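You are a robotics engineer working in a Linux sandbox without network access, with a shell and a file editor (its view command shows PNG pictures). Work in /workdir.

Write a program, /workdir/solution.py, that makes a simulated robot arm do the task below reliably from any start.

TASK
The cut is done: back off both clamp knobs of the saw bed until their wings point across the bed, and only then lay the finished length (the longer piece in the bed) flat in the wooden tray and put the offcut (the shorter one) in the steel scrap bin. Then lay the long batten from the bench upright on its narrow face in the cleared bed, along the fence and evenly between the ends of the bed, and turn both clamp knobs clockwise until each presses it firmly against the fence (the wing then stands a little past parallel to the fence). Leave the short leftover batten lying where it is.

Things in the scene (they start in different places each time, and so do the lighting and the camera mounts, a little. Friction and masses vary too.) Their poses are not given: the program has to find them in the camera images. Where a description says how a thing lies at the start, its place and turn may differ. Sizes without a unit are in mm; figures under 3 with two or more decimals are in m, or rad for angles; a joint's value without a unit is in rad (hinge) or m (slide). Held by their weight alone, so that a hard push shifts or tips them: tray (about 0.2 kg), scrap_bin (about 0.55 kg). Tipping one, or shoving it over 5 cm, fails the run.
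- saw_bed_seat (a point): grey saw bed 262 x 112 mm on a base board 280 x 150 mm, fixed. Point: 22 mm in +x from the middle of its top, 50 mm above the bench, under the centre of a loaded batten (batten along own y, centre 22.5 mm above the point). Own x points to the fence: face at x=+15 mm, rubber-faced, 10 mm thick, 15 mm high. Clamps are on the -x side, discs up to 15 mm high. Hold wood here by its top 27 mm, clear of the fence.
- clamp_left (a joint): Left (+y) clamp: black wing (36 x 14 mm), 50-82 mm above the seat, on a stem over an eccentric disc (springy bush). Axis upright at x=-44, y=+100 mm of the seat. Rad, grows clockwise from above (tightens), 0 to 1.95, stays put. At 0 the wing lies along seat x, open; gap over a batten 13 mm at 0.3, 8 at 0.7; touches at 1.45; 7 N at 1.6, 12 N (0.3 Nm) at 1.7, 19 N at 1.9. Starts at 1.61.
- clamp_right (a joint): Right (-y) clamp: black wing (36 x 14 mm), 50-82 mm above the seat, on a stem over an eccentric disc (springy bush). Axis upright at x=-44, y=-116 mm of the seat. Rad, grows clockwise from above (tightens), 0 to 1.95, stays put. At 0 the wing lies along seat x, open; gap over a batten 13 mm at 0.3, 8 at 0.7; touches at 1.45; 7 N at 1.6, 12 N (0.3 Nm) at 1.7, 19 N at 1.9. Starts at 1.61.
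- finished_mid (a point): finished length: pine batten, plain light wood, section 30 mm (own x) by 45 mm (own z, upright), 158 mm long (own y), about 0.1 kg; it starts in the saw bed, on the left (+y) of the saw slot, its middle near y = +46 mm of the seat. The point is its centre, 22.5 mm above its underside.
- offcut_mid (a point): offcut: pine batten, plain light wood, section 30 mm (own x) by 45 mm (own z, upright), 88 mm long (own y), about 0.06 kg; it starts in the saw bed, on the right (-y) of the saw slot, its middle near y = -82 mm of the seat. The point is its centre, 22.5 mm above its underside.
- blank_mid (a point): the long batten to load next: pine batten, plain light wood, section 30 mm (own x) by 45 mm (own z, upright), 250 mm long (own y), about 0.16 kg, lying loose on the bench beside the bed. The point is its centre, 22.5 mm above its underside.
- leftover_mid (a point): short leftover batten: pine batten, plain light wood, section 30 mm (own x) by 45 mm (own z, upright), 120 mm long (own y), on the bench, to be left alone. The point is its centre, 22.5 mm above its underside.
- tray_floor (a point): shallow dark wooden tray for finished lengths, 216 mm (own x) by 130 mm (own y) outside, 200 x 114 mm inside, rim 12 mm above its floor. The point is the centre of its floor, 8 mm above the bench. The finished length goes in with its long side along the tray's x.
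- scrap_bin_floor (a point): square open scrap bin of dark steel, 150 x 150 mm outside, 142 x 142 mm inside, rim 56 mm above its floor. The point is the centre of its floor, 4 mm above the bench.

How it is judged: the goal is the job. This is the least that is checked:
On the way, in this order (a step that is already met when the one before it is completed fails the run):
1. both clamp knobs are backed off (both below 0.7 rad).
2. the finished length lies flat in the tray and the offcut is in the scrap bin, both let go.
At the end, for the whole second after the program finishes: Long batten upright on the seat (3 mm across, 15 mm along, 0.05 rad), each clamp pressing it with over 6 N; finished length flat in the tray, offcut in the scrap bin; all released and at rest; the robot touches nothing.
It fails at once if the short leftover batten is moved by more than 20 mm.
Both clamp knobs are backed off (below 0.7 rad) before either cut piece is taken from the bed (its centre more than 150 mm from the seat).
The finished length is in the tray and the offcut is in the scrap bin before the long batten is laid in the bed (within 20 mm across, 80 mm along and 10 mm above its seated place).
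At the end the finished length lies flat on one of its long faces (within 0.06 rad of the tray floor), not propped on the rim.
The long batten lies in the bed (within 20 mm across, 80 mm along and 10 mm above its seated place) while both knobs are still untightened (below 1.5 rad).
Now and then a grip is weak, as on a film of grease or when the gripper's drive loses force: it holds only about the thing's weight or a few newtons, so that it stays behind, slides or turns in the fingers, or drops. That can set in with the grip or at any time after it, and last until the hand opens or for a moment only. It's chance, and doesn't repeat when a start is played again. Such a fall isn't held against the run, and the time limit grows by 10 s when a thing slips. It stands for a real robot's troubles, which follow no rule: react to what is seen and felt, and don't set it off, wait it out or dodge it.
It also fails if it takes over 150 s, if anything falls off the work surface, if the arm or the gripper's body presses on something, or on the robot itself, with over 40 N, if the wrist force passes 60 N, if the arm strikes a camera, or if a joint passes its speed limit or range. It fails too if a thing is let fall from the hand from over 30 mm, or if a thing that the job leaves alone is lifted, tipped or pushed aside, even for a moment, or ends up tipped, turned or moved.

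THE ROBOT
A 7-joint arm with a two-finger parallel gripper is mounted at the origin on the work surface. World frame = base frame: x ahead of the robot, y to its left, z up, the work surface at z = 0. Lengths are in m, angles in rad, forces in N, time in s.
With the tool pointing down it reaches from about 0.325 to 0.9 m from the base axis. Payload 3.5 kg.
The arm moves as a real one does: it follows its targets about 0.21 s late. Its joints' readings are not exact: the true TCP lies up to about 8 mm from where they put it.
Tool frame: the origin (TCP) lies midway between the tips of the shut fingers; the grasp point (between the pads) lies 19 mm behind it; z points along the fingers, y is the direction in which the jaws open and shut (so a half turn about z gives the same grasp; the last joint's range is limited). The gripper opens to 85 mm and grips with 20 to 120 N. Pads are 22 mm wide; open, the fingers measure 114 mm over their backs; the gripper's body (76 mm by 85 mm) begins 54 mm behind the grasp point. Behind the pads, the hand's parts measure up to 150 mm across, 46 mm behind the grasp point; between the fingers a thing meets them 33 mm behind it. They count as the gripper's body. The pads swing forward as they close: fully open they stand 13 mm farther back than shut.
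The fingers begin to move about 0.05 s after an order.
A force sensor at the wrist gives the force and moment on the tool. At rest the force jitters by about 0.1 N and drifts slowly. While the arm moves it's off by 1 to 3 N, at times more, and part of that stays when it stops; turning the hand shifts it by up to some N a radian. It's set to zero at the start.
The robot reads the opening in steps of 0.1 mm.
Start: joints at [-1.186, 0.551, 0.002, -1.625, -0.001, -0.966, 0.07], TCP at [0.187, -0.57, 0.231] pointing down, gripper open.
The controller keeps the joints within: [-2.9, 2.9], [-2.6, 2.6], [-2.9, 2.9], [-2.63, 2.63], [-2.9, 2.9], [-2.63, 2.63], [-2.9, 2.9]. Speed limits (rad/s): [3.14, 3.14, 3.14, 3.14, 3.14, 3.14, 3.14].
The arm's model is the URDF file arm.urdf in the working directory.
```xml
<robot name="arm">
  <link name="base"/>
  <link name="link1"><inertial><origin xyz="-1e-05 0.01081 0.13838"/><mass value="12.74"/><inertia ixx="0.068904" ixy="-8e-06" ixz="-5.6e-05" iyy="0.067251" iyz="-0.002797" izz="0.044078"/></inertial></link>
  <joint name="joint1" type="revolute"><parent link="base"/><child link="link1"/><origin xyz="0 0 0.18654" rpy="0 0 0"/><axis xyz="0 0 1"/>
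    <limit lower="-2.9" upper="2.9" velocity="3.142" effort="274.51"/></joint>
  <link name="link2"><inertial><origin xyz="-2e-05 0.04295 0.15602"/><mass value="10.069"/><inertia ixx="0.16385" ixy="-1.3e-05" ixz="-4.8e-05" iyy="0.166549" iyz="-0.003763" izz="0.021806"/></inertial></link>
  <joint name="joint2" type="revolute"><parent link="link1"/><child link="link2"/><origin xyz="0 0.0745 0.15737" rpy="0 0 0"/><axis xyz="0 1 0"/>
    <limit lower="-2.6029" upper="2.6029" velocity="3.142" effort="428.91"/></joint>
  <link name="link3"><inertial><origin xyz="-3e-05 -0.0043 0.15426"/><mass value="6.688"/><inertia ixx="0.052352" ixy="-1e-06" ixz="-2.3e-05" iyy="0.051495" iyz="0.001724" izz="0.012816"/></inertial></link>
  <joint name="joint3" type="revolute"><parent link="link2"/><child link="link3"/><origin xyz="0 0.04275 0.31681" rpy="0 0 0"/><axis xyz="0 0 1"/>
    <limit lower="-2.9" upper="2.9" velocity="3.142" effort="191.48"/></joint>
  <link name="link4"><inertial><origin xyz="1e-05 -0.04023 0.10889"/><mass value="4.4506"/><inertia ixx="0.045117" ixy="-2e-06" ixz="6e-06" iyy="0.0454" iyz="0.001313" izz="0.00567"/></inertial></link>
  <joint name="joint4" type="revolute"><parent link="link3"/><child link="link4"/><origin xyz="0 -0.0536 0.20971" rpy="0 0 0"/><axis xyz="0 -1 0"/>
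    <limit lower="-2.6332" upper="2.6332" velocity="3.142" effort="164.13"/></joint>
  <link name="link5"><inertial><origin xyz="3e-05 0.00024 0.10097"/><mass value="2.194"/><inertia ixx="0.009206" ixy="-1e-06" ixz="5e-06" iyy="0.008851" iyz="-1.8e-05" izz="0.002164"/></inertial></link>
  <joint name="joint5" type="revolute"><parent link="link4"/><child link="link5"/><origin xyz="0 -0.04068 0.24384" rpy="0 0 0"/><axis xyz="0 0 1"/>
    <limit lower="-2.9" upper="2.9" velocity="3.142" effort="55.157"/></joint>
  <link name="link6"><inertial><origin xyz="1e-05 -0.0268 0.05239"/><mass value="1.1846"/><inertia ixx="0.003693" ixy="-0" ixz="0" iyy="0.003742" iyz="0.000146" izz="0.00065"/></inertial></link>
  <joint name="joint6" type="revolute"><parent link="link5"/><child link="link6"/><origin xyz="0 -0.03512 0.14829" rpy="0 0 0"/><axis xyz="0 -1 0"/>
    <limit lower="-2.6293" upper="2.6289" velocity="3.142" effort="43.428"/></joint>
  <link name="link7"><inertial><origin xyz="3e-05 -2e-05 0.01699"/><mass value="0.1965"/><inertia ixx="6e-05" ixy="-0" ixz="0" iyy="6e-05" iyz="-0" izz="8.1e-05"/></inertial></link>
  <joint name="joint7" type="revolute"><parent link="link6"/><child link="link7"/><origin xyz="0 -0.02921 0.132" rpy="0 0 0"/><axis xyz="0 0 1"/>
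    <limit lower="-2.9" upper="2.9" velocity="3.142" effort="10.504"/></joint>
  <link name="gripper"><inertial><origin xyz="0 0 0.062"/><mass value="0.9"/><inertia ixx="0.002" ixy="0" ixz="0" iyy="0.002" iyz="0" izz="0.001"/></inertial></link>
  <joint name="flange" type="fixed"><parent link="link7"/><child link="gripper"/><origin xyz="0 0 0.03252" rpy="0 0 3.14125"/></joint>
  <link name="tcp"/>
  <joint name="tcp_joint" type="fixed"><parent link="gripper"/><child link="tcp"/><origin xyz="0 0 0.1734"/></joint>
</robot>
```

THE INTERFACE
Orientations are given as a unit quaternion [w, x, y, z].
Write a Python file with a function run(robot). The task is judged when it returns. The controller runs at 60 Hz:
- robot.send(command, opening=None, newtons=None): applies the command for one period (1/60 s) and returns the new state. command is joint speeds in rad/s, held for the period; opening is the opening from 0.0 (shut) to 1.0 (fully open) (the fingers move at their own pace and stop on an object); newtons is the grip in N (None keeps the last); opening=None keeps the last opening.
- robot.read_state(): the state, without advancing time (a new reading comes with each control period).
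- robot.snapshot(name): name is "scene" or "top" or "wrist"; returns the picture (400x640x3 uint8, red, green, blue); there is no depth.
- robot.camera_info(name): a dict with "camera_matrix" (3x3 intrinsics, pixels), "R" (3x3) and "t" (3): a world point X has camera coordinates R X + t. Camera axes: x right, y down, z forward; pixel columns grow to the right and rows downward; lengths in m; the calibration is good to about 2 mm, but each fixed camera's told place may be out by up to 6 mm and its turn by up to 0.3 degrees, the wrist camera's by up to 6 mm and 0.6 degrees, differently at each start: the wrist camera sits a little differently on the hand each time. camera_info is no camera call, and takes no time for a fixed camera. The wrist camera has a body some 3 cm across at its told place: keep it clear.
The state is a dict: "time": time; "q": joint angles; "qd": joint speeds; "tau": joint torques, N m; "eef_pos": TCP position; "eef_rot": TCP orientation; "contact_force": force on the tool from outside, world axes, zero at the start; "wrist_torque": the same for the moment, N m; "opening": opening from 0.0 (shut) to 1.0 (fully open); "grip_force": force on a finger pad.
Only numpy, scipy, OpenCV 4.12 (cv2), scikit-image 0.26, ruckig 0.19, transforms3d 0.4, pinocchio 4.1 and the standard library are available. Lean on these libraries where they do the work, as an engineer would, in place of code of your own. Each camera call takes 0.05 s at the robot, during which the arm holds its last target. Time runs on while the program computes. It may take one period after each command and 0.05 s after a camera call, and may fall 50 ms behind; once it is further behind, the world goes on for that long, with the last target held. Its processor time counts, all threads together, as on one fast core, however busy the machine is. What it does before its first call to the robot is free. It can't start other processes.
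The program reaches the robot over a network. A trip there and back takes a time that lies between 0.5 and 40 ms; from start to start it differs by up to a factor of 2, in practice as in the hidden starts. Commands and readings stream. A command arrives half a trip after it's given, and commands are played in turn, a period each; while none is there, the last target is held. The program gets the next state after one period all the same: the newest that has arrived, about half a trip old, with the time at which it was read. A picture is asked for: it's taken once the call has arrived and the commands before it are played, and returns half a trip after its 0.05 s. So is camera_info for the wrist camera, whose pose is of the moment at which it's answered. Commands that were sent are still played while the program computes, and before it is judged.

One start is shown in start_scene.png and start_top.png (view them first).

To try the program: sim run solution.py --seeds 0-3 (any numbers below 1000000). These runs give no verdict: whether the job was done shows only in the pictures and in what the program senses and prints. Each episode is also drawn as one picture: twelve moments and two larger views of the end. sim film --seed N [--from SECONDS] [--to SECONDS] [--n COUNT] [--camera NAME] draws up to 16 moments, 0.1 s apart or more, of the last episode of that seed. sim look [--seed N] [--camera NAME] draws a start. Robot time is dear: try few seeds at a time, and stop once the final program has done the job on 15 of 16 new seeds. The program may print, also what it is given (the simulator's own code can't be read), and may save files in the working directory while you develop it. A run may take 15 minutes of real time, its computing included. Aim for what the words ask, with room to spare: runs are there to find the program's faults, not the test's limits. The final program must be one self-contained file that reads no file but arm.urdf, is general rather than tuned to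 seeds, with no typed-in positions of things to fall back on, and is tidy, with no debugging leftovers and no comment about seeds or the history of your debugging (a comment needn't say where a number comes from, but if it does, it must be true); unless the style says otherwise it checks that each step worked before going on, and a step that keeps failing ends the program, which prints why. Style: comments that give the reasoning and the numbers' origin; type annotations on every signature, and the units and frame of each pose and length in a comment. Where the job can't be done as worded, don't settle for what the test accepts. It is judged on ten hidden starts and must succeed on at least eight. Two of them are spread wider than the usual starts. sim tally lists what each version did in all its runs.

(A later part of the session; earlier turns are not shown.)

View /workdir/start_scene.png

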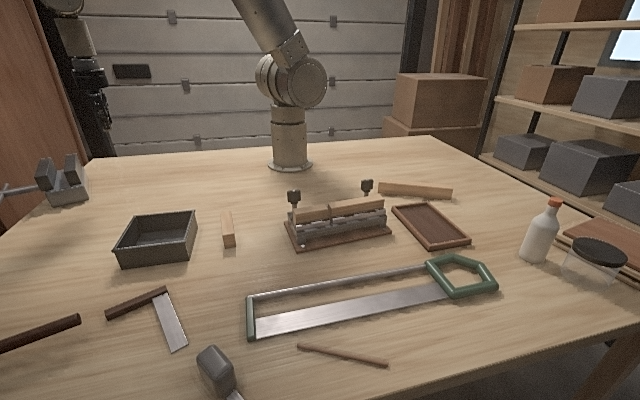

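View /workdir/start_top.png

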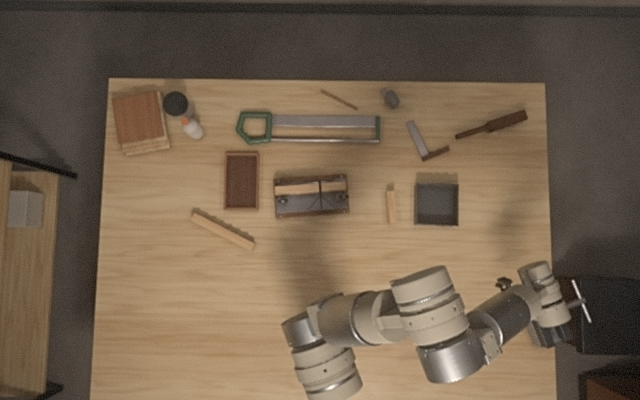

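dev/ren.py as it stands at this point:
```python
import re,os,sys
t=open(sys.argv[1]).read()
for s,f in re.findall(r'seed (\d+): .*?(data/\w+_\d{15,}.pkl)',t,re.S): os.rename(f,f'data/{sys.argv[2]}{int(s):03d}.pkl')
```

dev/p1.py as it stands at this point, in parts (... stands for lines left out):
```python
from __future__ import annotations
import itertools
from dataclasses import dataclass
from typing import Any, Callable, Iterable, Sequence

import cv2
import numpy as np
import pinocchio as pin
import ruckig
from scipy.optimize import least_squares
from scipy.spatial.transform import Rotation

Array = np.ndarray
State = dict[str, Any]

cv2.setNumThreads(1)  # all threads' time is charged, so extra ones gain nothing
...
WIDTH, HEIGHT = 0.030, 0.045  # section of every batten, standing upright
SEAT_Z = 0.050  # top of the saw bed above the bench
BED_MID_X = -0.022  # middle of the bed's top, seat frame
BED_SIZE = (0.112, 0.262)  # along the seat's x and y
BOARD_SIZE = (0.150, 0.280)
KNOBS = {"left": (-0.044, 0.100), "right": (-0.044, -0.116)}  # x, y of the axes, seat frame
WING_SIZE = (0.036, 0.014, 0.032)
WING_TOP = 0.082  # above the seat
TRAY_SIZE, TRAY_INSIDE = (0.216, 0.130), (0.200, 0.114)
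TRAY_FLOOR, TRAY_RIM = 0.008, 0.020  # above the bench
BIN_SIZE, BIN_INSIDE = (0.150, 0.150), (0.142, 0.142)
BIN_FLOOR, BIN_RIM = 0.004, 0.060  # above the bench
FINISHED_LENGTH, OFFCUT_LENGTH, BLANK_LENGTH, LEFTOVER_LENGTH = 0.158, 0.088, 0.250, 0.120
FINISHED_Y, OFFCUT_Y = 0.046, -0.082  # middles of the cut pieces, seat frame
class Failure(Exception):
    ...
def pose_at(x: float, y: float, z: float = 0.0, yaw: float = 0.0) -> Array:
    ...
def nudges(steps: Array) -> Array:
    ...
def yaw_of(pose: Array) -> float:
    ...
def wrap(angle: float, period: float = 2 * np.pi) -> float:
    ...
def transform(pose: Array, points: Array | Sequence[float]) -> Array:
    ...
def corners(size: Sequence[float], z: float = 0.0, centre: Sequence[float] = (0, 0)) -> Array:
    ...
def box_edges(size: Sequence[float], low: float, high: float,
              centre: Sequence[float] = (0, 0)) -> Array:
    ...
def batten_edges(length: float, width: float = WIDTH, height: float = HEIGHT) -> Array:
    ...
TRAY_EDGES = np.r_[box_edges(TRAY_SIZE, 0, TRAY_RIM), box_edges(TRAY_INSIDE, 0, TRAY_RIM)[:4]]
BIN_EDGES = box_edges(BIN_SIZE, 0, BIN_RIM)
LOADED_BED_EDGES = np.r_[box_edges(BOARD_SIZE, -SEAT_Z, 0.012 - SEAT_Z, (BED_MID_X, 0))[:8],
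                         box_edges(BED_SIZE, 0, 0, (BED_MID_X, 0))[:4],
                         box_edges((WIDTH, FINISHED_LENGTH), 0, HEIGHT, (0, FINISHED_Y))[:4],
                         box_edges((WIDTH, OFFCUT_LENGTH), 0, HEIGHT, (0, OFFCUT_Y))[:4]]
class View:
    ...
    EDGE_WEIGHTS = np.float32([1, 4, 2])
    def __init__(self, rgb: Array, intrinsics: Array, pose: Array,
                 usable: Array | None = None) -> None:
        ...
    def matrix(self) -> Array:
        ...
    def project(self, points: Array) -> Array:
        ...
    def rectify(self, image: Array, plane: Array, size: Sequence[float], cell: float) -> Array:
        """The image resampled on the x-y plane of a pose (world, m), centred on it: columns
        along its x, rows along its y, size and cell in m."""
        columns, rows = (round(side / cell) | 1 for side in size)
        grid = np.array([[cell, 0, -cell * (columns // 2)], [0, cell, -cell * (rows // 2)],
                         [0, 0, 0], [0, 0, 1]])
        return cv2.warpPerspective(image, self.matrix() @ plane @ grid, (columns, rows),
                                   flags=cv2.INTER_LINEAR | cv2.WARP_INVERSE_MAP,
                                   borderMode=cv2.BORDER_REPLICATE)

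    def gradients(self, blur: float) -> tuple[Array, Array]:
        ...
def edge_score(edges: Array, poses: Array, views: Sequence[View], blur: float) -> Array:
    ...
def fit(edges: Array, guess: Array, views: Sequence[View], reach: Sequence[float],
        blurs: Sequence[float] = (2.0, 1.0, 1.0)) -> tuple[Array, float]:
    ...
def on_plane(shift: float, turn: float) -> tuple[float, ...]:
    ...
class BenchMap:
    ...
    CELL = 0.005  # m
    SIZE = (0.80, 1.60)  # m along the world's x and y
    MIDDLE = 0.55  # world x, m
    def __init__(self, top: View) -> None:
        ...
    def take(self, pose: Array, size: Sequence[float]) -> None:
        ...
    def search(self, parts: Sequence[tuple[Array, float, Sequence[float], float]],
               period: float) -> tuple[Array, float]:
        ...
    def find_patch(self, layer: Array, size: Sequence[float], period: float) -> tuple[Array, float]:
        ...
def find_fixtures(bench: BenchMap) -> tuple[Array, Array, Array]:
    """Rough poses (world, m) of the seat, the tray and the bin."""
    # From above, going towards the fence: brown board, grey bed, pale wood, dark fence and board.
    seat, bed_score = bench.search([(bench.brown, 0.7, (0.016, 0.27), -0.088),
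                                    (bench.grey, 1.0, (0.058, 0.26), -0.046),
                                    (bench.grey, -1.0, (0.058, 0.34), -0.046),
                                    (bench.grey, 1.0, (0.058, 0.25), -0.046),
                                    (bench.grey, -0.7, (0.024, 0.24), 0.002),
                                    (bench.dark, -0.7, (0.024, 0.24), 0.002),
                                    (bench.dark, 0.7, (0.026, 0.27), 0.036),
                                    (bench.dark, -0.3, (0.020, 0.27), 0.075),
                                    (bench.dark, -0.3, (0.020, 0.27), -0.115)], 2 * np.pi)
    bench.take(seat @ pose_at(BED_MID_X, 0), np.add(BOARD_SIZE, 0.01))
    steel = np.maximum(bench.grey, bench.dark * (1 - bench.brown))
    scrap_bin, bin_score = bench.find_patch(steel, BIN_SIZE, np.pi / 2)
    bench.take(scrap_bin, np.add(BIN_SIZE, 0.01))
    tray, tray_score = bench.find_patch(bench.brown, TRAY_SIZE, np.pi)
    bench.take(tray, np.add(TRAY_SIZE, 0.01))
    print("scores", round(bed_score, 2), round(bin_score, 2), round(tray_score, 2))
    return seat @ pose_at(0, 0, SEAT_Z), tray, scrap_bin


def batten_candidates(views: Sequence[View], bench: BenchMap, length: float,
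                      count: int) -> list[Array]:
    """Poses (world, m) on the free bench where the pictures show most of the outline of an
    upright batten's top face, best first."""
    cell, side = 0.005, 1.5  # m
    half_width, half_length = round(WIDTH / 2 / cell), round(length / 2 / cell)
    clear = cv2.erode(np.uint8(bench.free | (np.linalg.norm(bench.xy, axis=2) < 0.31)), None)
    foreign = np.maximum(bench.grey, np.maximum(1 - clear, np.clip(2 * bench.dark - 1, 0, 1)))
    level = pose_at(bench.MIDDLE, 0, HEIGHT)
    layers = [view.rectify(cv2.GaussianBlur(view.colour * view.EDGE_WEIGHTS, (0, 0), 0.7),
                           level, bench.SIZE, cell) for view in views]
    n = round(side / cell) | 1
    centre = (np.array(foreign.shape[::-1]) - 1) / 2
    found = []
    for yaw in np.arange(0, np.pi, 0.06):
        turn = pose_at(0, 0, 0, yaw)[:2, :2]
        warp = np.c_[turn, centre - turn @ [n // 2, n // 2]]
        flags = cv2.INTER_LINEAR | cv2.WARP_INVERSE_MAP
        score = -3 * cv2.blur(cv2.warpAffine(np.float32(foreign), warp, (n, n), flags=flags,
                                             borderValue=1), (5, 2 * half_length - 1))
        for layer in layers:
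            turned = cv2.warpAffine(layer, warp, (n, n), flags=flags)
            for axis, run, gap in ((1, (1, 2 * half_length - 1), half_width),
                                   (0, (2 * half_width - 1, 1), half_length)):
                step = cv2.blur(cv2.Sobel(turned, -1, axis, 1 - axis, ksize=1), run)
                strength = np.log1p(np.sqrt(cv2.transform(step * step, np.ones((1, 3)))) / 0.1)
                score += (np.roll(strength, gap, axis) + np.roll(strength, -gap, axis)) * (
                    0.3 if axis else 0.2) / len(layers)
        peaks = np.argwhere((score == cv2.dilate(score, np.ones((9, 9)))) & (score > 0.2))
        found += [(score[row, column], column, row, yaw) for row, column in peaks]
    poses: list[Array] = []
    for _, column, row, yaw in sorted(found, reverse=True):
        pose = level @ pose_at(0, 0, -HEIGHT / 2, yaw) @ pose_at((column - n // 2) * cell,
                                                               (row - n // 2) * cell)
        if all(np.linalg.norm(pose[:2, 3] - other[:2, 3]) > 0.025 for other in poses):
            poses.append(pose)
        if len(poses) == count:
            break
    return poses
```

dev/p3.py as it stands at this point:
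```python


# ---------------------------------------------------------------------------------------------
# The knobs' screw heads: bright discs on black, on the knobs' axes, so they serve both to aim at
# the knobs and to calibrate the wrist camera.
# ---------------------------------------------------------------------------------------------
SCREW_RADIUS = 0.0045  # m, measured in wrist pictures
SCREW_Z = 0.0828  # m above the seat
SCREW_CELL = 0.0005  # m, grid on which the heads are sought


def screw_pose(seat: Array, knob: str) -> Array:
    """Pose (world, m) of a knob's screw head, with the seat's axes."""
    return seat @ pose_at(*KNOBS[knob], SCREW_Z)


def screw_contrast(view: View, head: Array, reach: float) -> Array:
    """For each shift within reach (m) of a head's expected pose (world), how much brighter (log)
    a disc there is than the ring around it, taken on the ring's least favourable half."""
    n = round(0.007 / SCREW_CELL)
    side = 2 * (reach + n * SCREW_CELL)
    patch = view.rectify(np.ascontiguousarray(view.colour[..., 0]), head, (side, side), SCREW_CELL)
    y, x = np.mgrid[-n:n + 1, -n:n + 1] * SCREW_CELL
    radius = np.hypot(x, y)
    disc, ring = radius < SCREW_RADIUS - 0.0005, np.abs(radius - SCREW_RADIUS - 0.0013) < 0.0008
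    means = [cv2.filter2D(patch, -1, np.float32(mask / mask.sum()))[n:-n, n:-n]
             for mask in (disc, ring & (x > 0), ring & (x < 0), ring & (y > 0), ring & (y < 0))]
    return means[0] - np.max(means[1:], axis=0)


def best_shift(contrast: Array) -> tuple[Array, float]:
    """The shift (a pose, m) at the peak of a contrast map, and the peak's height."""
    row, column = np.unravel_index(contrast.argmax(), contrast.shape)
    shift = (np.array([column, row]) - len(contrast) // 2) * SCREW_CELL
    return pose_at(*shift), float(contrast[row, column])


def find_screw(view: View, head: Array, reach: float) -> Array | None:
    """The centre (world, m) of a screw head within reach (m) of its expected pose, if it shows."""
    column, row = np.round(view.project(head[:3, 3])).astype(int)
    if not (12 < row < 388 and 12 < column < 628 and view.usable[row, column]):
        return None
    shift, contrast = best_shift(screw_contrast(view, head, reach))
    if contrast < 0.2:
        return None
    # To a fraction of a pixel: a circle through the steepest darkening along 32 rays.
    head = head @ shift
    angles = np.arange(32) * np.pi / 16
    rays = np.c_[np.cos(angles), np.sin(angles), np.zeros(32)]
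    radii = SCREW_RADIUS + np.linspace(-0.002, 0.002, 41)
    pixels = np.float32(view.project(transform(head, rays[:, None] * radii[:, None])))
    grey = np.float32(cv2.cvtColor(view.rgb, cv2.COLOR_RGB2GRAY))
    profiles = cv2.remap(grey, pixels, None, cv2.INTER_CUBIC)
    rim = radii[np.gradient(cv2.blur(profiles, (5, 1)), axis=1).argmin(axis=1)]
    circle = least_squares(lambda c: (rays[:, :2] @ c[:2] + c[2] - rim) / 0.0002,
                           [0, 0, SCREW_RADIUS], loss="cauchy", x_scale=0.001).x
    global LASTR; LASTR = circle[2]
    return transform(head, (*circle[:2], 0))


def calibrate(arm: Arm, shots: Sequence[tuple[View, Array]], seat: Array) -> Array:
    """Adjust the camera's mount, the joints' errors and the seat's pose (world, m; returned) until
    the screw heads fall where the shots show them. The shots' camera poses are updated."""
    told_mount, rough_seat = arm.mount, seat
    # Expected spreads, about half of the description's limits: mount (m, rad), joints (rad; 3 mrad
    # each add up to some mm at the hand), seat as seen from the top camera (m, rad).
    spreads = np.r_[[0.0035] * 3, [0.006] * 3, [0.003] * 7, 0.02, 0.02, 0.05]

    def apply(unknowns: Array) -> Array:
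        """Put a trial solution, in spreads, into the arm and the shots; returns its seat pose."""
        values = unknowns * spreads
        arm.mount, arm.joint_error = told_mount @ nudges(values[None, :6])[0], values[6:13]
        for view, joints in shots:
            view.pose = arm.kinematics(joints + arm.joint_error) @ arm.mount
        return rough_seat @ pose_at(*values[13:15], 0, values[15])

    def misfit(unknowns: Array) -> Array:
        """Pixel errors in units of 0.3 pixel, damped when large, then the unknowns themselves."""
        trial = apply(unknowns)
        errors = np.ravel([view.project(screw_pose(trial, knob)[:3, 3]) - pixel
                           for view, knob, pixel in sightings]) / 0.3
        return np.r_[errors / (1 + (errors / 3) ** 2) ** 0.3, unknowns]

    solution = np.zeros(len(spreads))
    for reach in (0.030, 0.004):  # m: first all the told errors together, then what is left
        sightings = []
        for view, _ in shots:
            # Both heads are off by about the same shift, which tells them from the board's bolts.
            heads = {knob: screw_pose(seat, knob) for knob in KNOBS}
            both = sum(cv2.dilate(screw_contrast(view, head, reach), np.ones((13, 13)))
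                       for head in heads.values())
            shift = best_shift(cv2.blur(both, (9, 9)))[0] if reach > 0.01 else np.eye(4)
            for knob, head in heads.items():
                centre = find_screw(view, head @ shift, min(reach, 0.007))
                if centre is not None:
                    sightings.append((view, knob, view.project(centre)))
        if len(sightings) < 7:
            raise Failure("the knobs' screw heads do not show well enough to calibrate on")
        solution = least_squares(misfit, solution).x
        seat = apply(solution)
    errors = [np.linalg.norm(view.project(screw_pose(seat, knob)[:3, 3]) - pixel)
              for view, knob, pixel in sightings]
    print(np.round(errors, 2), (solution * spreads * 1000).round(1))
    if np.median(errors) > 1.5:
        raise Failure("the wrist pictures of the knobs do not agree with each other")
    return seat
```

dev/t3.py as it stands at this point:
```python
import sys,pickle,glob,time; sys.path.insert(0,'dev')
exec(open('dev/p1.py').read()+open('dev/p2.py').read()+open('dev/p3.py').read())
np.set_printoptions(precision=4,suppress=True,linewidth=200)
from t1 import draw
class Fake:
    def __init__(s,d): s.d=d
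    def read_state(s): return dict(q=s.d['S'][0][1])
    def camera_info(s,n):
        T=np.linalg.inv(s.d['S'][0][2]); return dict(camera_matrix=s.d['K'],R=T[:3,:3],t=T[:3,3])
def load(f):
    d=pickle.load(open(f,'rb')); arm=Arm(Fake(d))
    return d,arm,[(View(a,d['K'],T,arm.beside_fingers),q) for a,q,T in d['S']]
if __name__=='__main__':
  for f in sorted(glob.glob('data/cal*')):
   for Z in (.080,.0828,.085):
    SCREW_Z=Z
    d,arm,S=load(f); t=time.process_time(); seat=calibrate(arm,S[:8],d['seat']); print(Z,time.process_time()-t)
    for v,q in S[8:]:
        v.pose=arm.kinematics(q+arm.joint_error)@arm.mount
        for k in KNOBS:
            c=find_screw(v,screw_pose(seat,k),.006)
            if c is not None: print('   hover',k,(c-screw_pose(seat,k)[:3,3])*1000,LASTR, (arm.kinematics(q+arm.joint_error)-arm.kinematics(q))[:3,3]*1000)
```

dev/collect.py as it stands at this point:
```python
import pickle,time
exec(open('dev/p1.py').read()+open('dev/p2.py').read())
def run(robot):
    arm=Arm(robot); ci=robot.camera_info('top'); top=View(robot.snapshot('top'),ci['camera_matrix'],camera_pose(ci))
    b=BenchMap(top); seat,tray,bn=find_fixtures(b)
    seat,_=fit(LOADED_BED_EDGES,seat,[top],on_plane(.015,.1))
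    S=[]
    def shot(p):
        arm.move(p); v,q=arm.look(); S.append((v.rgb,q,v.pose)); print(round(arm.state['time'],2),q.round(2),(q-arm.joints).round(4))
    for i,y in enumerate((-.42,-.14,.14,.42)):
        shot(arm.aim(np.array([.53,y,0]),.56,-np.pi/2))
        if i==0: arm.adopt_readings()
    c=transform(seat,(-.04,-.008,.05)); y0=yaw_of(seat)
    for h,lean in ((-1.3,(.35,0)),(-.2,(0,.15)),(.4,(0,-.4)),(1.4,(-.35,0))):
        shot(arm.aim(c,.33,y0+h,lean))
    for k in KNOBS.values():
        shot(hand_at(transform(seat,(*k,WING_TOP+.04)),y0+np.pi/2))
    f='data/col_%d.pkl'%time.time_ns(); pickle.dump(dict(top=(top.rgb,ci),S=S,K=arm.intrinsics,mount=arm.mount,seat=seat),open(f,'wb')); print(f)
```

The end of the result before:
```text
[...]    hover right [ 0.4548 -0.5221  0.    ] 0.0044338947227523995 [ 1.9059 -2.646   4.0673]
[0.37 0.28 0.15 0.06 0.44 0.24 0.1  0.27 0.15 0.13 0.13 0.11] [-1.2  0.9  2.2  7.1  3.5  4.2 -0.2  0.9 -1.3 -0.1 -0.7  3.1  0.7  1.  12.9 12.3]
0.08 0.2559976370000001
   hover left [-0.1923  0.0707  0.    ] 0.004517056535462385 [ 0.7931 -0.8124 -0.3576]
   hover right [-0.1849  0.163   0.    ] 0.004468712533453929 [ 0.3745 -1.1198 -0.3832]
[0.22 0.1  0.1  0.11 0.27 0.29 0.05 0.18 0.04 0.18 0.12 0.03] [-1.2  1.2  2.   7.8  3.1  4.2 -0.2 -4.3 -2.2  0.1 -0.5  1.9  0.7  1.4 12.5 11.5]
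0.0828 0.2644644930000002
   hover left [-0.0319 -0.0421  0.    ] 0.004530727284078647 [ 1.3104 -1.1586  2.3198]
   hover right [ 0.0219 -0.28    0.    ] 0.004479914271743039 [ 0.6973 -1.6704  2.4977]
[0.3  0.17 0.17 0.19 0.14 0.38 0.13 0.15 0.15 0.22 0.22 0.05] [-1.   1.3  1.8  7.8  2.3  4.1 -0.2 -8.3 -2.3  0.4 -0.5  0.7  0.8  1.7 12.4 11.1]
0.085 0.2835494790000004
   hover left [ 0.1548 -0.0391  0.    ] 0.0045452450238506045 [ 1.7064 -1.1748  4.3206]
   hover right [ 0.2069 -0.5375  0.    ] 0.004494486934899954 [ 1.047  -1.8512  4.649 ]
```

```bash
cd /workdir; python3 - <<'E'
p1=open('dev/p1.py').read(); p2=open('dev/p2.py').read(); p3=open('dev/p3.py').read()
p1=p1[:p1.index('def batten_candidates')]
p1=p1.replace('''    print("scores", round(bed_score, 2), round(bin_score, 2), round(tray_score, 2))
''','''    # Sample pictures scored at least 1.7, 0.5 and 0.5.
    if bed_score < 1.0 or bin_score < 0.25 or tray_score < 0.2:
        raise Failure("the top camera does not show the saw bed, the bin and the tray")
''').replace("    bench.take(tray, np.add(TRAY_SIZE, 0.01))\n","")
p1=p1.replace("import least_squares","import differential_evolution, least_squares")
p1+='''def batten_candidates(views: Sequence[View], area: Array, size: Sequence[float], width: float,
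                      length: float, count: int) -> list[tuple[float, Array]]:
    """Where the pictures show the most of a level, pine-coloured rectangle of width by length (m)
    in the plane of a pose (world, m), within size (m) around it. Scores and poses, best first."""
    cell = 0.005  # m
    # One mosaic of gradients for all views: edges in that plane coincide, the bench's grain blurs.
    mosaic, cover = 0.0, 1e-3
    for view in views:
        colour = view.rectify(cv2.GaussianBlur(view.colour, (0, 0), 1.5), area, size, cell)
        seen = cv2.erode(view.rectify(view.usable, area, size, cell), None)[..., None]
        steps = [cv2.Sobel(colour * view.EDGE_WEIGHTS, -1, dx, 1 - dx, ksize=1) for dx in (1, 0)]
        mosaic = mosaic + seen * np.dstack([*steps, pine_share(colour)])
        cover = cover + seen
    mosaic = np.float32(mosaic / cover)
    n = round(np.hypot(*size) / cell) | 1
    half = (round(width / 2 / cell), round(length / 2 / cell))
    middle = (np.array(mosaic.shape[1::-1]) - 1) / 2
    found = []
    for yaw in np.arange(0, np.pi, 0.07):
        turn = pose_at(0, 0, 0, yaw)[:2, :2]
        warp = np.c_[turn, middle - turn @ [n // 2, n // 2]]
        *across, pine = (cv2.warpAffine(layer, warp, (n, n), flags=cv2.INTER_LINEAR | cv2.WARP_INVERSE_MAP)
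                         for layer in (*(cv2.transform(mosaic[..., :6], np.kron(axis, np.eye(3)))
                                         for axis in turn.T), mosaic[..., 6]))
        score = 0.0
        for axis, run in enumerate(((1, 2 * half[1] - 1), (2 * half[0] - 1, 1))):
            step = cv2.blur(across[axis], run)
            strength = np.log1p(np.sqrt(cv2.transform(step * step, np.ones((1, 3)))) / 0.1)
            pair = [np.roll(strength, sign * half[axis], 1 - axis) for sign in (1, -1)]
            score = score + np.sqrt(pair[0] * pair[1]) / 2  # needs both opposite edges
        score *= cv2.blur(pine, (2 * half[0] - 1, 2 * half[1] - 1)) ** 2
        peaks = (score == cv2.dilate(score, np.ones((9, 9)))) & (score > max(0.1, score.max() / 3))
        found += [(float(score[row, column]), yaw, column - n // 2, row - n // 2)
                  for row, column in np.argwhere(peaks)]
    best: list[tuple[float, Array]] = []
    for score, yaw, column, row in sorted(found, reverse=True):
        pose = area @ pose_at(0, 0, 0, yaw) @ pose_at(column * cell, row * cell)
        if all(np.linalg.norm(pose[:2, 3] - other[:2, 3]) > 0.025 for _, other in best):
            best.append((score, pose))
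        if len(best) == count:
            break
    return best


def pine_share(colour: Array) -> Array:
    """1 where a View's colour could be pine (the bench passes too), 0 on steel, black and brown."""
    light, red, yellow = np.moveaxis(colour, -1, 0)
    return (np.clip((red + yellow - 0.22) / 0.1, 0, 1) * np.clip((light - 4.2) / 0.25, 0, 1)
            * np.clip((red - 0.03) / 0.05, 0, 1))
'''
p1=p1.replace("borderMode=cv2.BORDER_REPLICATE)","borderMode=cv2.BORDER_CONSTANT)")
open('dev/p1.py','w').write(p1)
open('dev/p3.py','w').write(p3.replace("    global LASTR; LASTR = circle[2]\n",""))
E
sed -i 's/(.4,(0,-.4))/(.4,(0,-.15))/' dev/collect.py
sim run dev/collect.py --seeds 5-7 > c.log; python3 dev/ren.py c.log cal; sim run dev/collect.py --seeds 13-14 > c.log; python3 dev/ren.py c.log cal
cat > dev/t4.py <<'E'
exec(open('dev/t3.py').read().split("if __name__")[0])
A=[]
for f in sorted(glob.glob('data/cal*')):
    d,arm,S=load(f); print(f); seat=calibrate(arm,S[:8],d['seat']); V=[v for v,q in S[:4]]; AV=[v for v,q in S[:8]]
    for v,q in S[8:]: v.pose=arm.kinematics(q+arm.joint_error)@arm.mount
    E=box_edges(WING_SIZE,-.032,0)
    for (v,q),k in zip(S[8:],KNOBS):
        for e in (E,E[:4]):
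            ang=np.arange(-.2,2.2,.01); P=np.array([seat@pose_at(*KNOBS[k],WING_TOP,-a) for a in ang]); sc=edge_score(e,P,[v],1.); print('  wing',round(ang[sc.argmax()],2),sc.max().round(2),np.median(sc).round(2),end='')
    print()
    for L,y in ((.158,.046),(.088,-.082)):
        p,s=fit(batten_edges(L),seat@pose_at(0,y,.0225),AV[4:],(.004,.01,.004,0,0,0)); print('  piece',(np.linalg.inv(seat)@p)[:3,3]*1000,round(s,2),[v.colour[tuple(v.project(transform(p,(0,0,.0225))).astype(int)[::-1].clip(0,399))] for v in AV[4:7]])
    ims=[v.rgb[...,::-1].copy() for v in V]
    for L in (.25,.12):
        t=time.process_time(); C=batten_candidates(V,pose_at(.53,0,.045),(.6,1.3),.03,L,6)
        F=[fit(batten_edges(L),c@pose_at(0,0,-.0225),AV,(.008,.015,0,0,0,.07)) for s,c in C]
        print('  ',L,round(time.process_time()-t,2),[(round(s,2),round(x[1],2),x[0][:2,3].round(2).tolist()) for (s,c),x in zip(C,F)])
        for j,(p,s) in enumerate(F[:3]):
            for im,v in zip(ims,V): draw(im,v,batten_edges(L),p,[(255,0,0),(0,255,0),(0,0,255)][j]) if L>.2 else None
    A.append(np.hstack([cv2.resize(i,None,fx=.7,fy=.7,interpolation=cv2.INTER_AREA) for i in ims]))
cv2.imwrite('m.png',np.vstack(A))
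E
python3 dev/t4.py
```

View /workdir/m.png

```text
data/cal005.pkl
[0.01 0.04 0.08 0.16 0.05 0.12 0.2  0.1  0.16 0.11 0.11] [-1.9  5.4 -1.6  0.8 -1.  -0.4 -0.1 -2.2 -1.4  1.9 -1.3  0.3 -0.1 -0.5  2.6 10.1]
  wing 1.56 0.97 0.56  wing 1.7 1.16 0.62  wing 1.54 1.23 0.61  wing 1.69 1.56 0.74
  piece [-0.5612 47.0141 21.2725] 1.89 [array([4.9352, 0.1632, 0.2038], dtype=float32), array([5.0105, 0.1635, 0.2036], dtype=float32), array([4.9734, 0.1686, 0.2197], dtype=float32)]
  piece [ -0.4556 -80.3125  21.7194] 2.0 [array([4.8906, 0.1699, 0.2139], dtype=float32), array([4.9037, 0.1799, 0.2286], dtype=float32), array([4.8663, 0.1986, 0.2481], dtype=float32)]
   0.25 0.64 [(1.33, 1.07, [0.54, 0.11]), (1.27, 0.15, [0.65, -0.24]), (1.24, 0.97, [0.43, 0.3]), (1.22, 0.81, [0.54, -0.0]), (1.2, 0.2, [0.82, 0.38]), (1.15, 0.67, [0.55, 0.25])]
   0.12 0.43 [(1.7, 0.99, [0.54, 0.04]), (1.4, 0.42, [0.5, -0.21]), (1.26, 0.23, [0.58, -0.17]), (1.25, 1.05, [0.55, 0.16]), (1.24, 0.27, [0.41, -0.21]), (1.21, 0.33, [0.53, -0.22])]
data/cal006.pkl
[0.05 0.08 0.04 0.19 0.1  0.04 0.05 0.17 0.07 0.12 0.1 ] [-2.3 -0.2  3.6  4.2  1.4  5.3 -0.1 -2.3 -1.9  1.3 -1.2  0.8  1.1  0.4  8.6  8.4]
  wing 1.5 1.22 0.53  wing 1.49 1.34 0.61  wing 1.67 1.32 0.54  wing 1.69 1.62 0.64
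  piece [-0.675  39.0484 21.175 ] 1.81 [array([4.8779, 0.2048, 0.2194], dtype=float32), array([4.9144, 0.1993, 0.1942], dtype=float32), array([4.8877, 0.2095, 0.2175], dtype=float32)]
  piece [ -0.4556 -83.4234  21.0775] 1.94 [array([5.0453, 0.1919, 0.2057], dtype=float32), array([5.104 , 0.1874, 0.1933], dtype=float32), array([5.0672, 0.1886, 0.1937], dtype=float32)]
   0.25 0.62 [(1.63, 1.19, [0.5, 0.09]), (1.38, 0.46, [0.61, 0.37]), (1.23, 1.16, [0.5, 0.07]), (1.22, 0.26, [0.62, -0.21]), (1.18, 0.2, [0.67, -0.26]), (1.14, 0.29, [0.66, 0.2])]
   0.12 0.45 [(1.65, 1.15, [0.49, 0.02]), (1.65, 1.01, [0.49, -0.02]), (1.49, 1.08, [0.5, 0.14]), (1.4, 1.18, [0.5, 0.11]), (1.39, 0.58, [0.64, -0.13]), (1.36, 0.13, [0.8, 0.41])]
data/cal007.pkl
[0.1  0.1  0.12 0.17 0.06 0.24 0.31 0.17 0.05 0.02 0.12] [ 1.7  1.2  0.7  7.5 -3.   6.9 -0.1 -2.4 -1.6  1.7 -1.3  0.6  1.9 -1.2  6.3  8.3]
  wing 1.54 1.21 0.56  wing 1.65 1.28 0.54  wing 1.53 1.4 0.63  wing 1.7 1.5 0.72
  piece [-0.5113 48.7641 21.3694] 1.96 [array([5.028 , 0.1769, 0.2231], dtype=float32), array([4.9902, 0.1834, 0.2248], dtype=float32), array([5.0576, 0.1675, 0.2014], dtype=float32)]
  piece [ -0.4306 -82.      21.0112] 2.03 [array([4.8387, 0.2169, 0.2569], dtype=float32), array([4.7953, 0.2183, 0.2689], dtype=float32), array([4.8704, 0.2109, 0.2481], dtype=float32)]
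   0.25 0.66 [(1.52, 1.27, [0.55, 0.12]), (1.47, 1.01, [0.55, 0.21]), (1.37, 0.09, [0.67, -0.54]), (1.31, 0.9, [0.55, 0.23]), (1.27, 0.14, [0.73, -0.49]), (1.25, 0.09, [0.66, -0.5])]
   0.12 0.46 [(1.94, 1.17, [0.55, 0.17]), (1.59, 0.16, [0.76, -0.55]), (1.54, 1.17, [0.54, 0.06]), (1.38, 1.21, [0.55, 0.15]), (1.38, 0.13, [0.6, -0.45]), (1.37, 0.11, [0.61, -0.5])]
data/cal013.pkl
[0.05 0.17 0.09 0.07 0.14 0.28 0.32 0.15 0.18 0.19] [-2.8 -0.4  2.2 -3.  -5.   0.8 -0.  -2.1 -2.5  1.9 -0.9  0.2  0.4 -6.9 -1.2  5.9]
  wing 1.53 1.08 0.42  wing 1.69 1.2 0.46  wing 1.53 1.15 0.48  wing 1.51 1.38 0.62
  piece [-0.5112 48.7641 21.7362] 1.79 [array([4.9354, 0.1835, 0.1809], dtype=float32), array([4.9442, 0.1987, 0.2126], dtype=float32), array([4.8736, 0.2109, 0.2384], dtype=float32)]
  piece [ -0.4387 -80.5766  21.1581] 1.82 [array([4.8846, 0.1911, 0.2082], dtype=float32), array([4.9246, 0.1954, 0.2249], dtype=float32), array([4.8716, 0.2048, 0.2384], dtype=float32)]
   0.25 0.64 [(1.55, 0.82, [0.6, 0.11]), (1.19, 0.95, [0.6, 0.03]), (1.1, 0.5, [0.74, -0.1]), (1.1, 0.05, [0.67, -0.56]), (1.07, 0.05, [0.66, -0.52]), (1.07, 0.73, [0.5, 0.04])]
   0.12 0.48 [(1.53, 0.89, [0.6, -0.03]), (1.26, 0.13, [0.75, -0.55]), (1.23, 0.92, [0.6, 0.04]), (1.19, 0.28, [0.69, 0.23]), (1.18, 0.15, [0.39, -0.38]), (1.17, 0.18, [0.69, 0.29])]
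data/cal014.pkl
[0.19 0.23 0.1  0.16 0.35 0.17 0.1  0.29 0.15 0.14 0.16 0.09] [-2.5 -2.1  0.1 -0.   4.1  2.9  0.  -3.3 -1.7  0.8 -0.6  1.2  0.3  3.3 -6.6  5. ]
  wing 1.64 1.18 0.57  wing 1.63 1.18 0.58  wing 1.62 0.96 0.59  wing 1.24 1.18 0.71
  piece [ 0.4556 40.7359 22.2225] 1.67 [array([4.9559, 0.166 , 0.2076], dtype=float32), array([4.9304, 0.1752, 0.2303], dtype=float32), array([4.9813, 0.1618, 0.2097], dtype=float32)]
  piece [  0.4556 -82.2641  22.1581] 1.66 [array([4.9047, 0.1738, 0.2195], dtype=float32), array([4.8941, 0.1749, 0.2305], dtype=float32), array([5.0339, 0.1551, 0.1836], dtype=float32)]
   0.25 0.66 [(1.65, 1.02, [0.48, -0.08]), (1.31, 1.0, [0.48, -0.07]), (1.12, 0.64, [0.5, -0.22]), (1.08, 0.34, [0.72, 0.13]), (1.08, 0.07, [0.68, 0.45]), (1.0, 0.66, [0.42, -0.31])]
   0.12 0.45 [(1.36, 0.91, [0.49, -0.14]), (1.27, 0.94, [0.48, -0.04]), (1.25, 0.93, [0.48, -0.01]), (1.06, 0.36, [0.57, -0.09]), (1.06, 0.07, [0.75, 0.42]), (1.04, 0.91, [0.49, -0.12])]
data/cal019.pkl
[0.1  0.2  0.01 0.28 0.08 0.14 0.24 0.14 0.08 0.12 0.18] [ 2.5 -1.1 -0.8 -3.9  0.6 -3.3  0.  -1.6 -3.7  2.8 -0.7  0.  -0.7 -3.7 -4.3  2.2]
  wing 1.55 1.4 0.44  wing 1.7 1.37 0.5  wing 1.54 1.58 0.63  wing 1.54 1.65 0.74
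  piece [-0.2194 47.9719 22.1169] 1.83 [array([4.8805, 0.1786, 0.2082], dtype=float32), array([4.8892, 0.1898, 0.2157], dtype=float32), array([4.8354, 0.1928, 0.2192], dtype=float32)]
  piece [ -0.5694 -78.6875  23.4194] 1.89 [array([4.8009, 0.2199, 0.2293], dtype=float32), array([4.8644, 0.2139, 0.2231], dtype=float32), array([4.8304, 0.2136, 0.2311], dtype=float32)]
   0.25 0.65 [(1.23, 0.23, [0.62, 0.28]), (1.19, 0.31, [0.62, 0.26]), (1.18, 1.13, [0.47, 0.15]), (1.15, 0.81, [0.64, 0.11]), (1.14, 0.14, [0.63, 0.32]), (1.13, 0.14, [0.73, -0.47])]
   0.12 0.47 [(1.55, 0.8, [0.63, -0.0]), (1.28, 0.14, [0.8, -0.26]), (1.25, 0.85, [0.64, 0.12]), (1.13, 0.58, [0.48, -0.29]), (1.04, 0.44, [0.53, 0.23]), (1.01, 0.73, [0.65, 0.16])]
data/cal020.pkl
[0.22 0.1  0.1  0.11 0.27 0.29 0.05 0.18 0.04 0.18 0.12 0.03] [-1.2  1.2  2.   7.8  3.1  4.2 -0.2 -4.3 -2.2  0.1 -0.5  1.9  0.7  1.4 12.5 11.5]
  wing 1.55 1.13 0.48  wing 1.69 1.33 0.54  wing 1.54 1.23 0.55  wing 1.7 1.62 0.57
  piece [-0.5694 46.2641 22.6138] 1.77 [array([4.838 , 0.1849, 0.2271], dtype=float32), array([4.8114, 0.1823, 0.2332], dtype=float32), array([4.7969, 0.1918, 0.2375], dtype=float32)]
  piece [ -0.325  -82.5484  22.0363] 1.79 [array([4.8332, 0.1863, 0.2192], dtype=float32), array([4.8967, 0.1699, 0.1957], dtype=float32), array([4.9023, 0.1811, 0.2122], dtype=float32)]
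   0.25 0.65 [(1.9, 1.09, [0.54, -0.06]), (1.38, 0.09, [0.63, -0.52]), (1.24, 0.7, [0.58, -0.34]), (1.23, 0.8, [0.54, 0.02]), (1.14, 0.28, [0.77, 0.04]), (1.08, 0.28, [0.36, -0.37])]
   0.12 0.47 [(1.57, 1.04, [0.54, -0.13]), (1.39, 0.96, [0.54, -0.04]), (1.38, 0.31, [0.8, -0.13]), (1.25, 0.86, [0.54, 0.0]), (1.2, 0.2, [0.46, 0.49]), (1.17, 0.04, [0.65, -0.57])]
```

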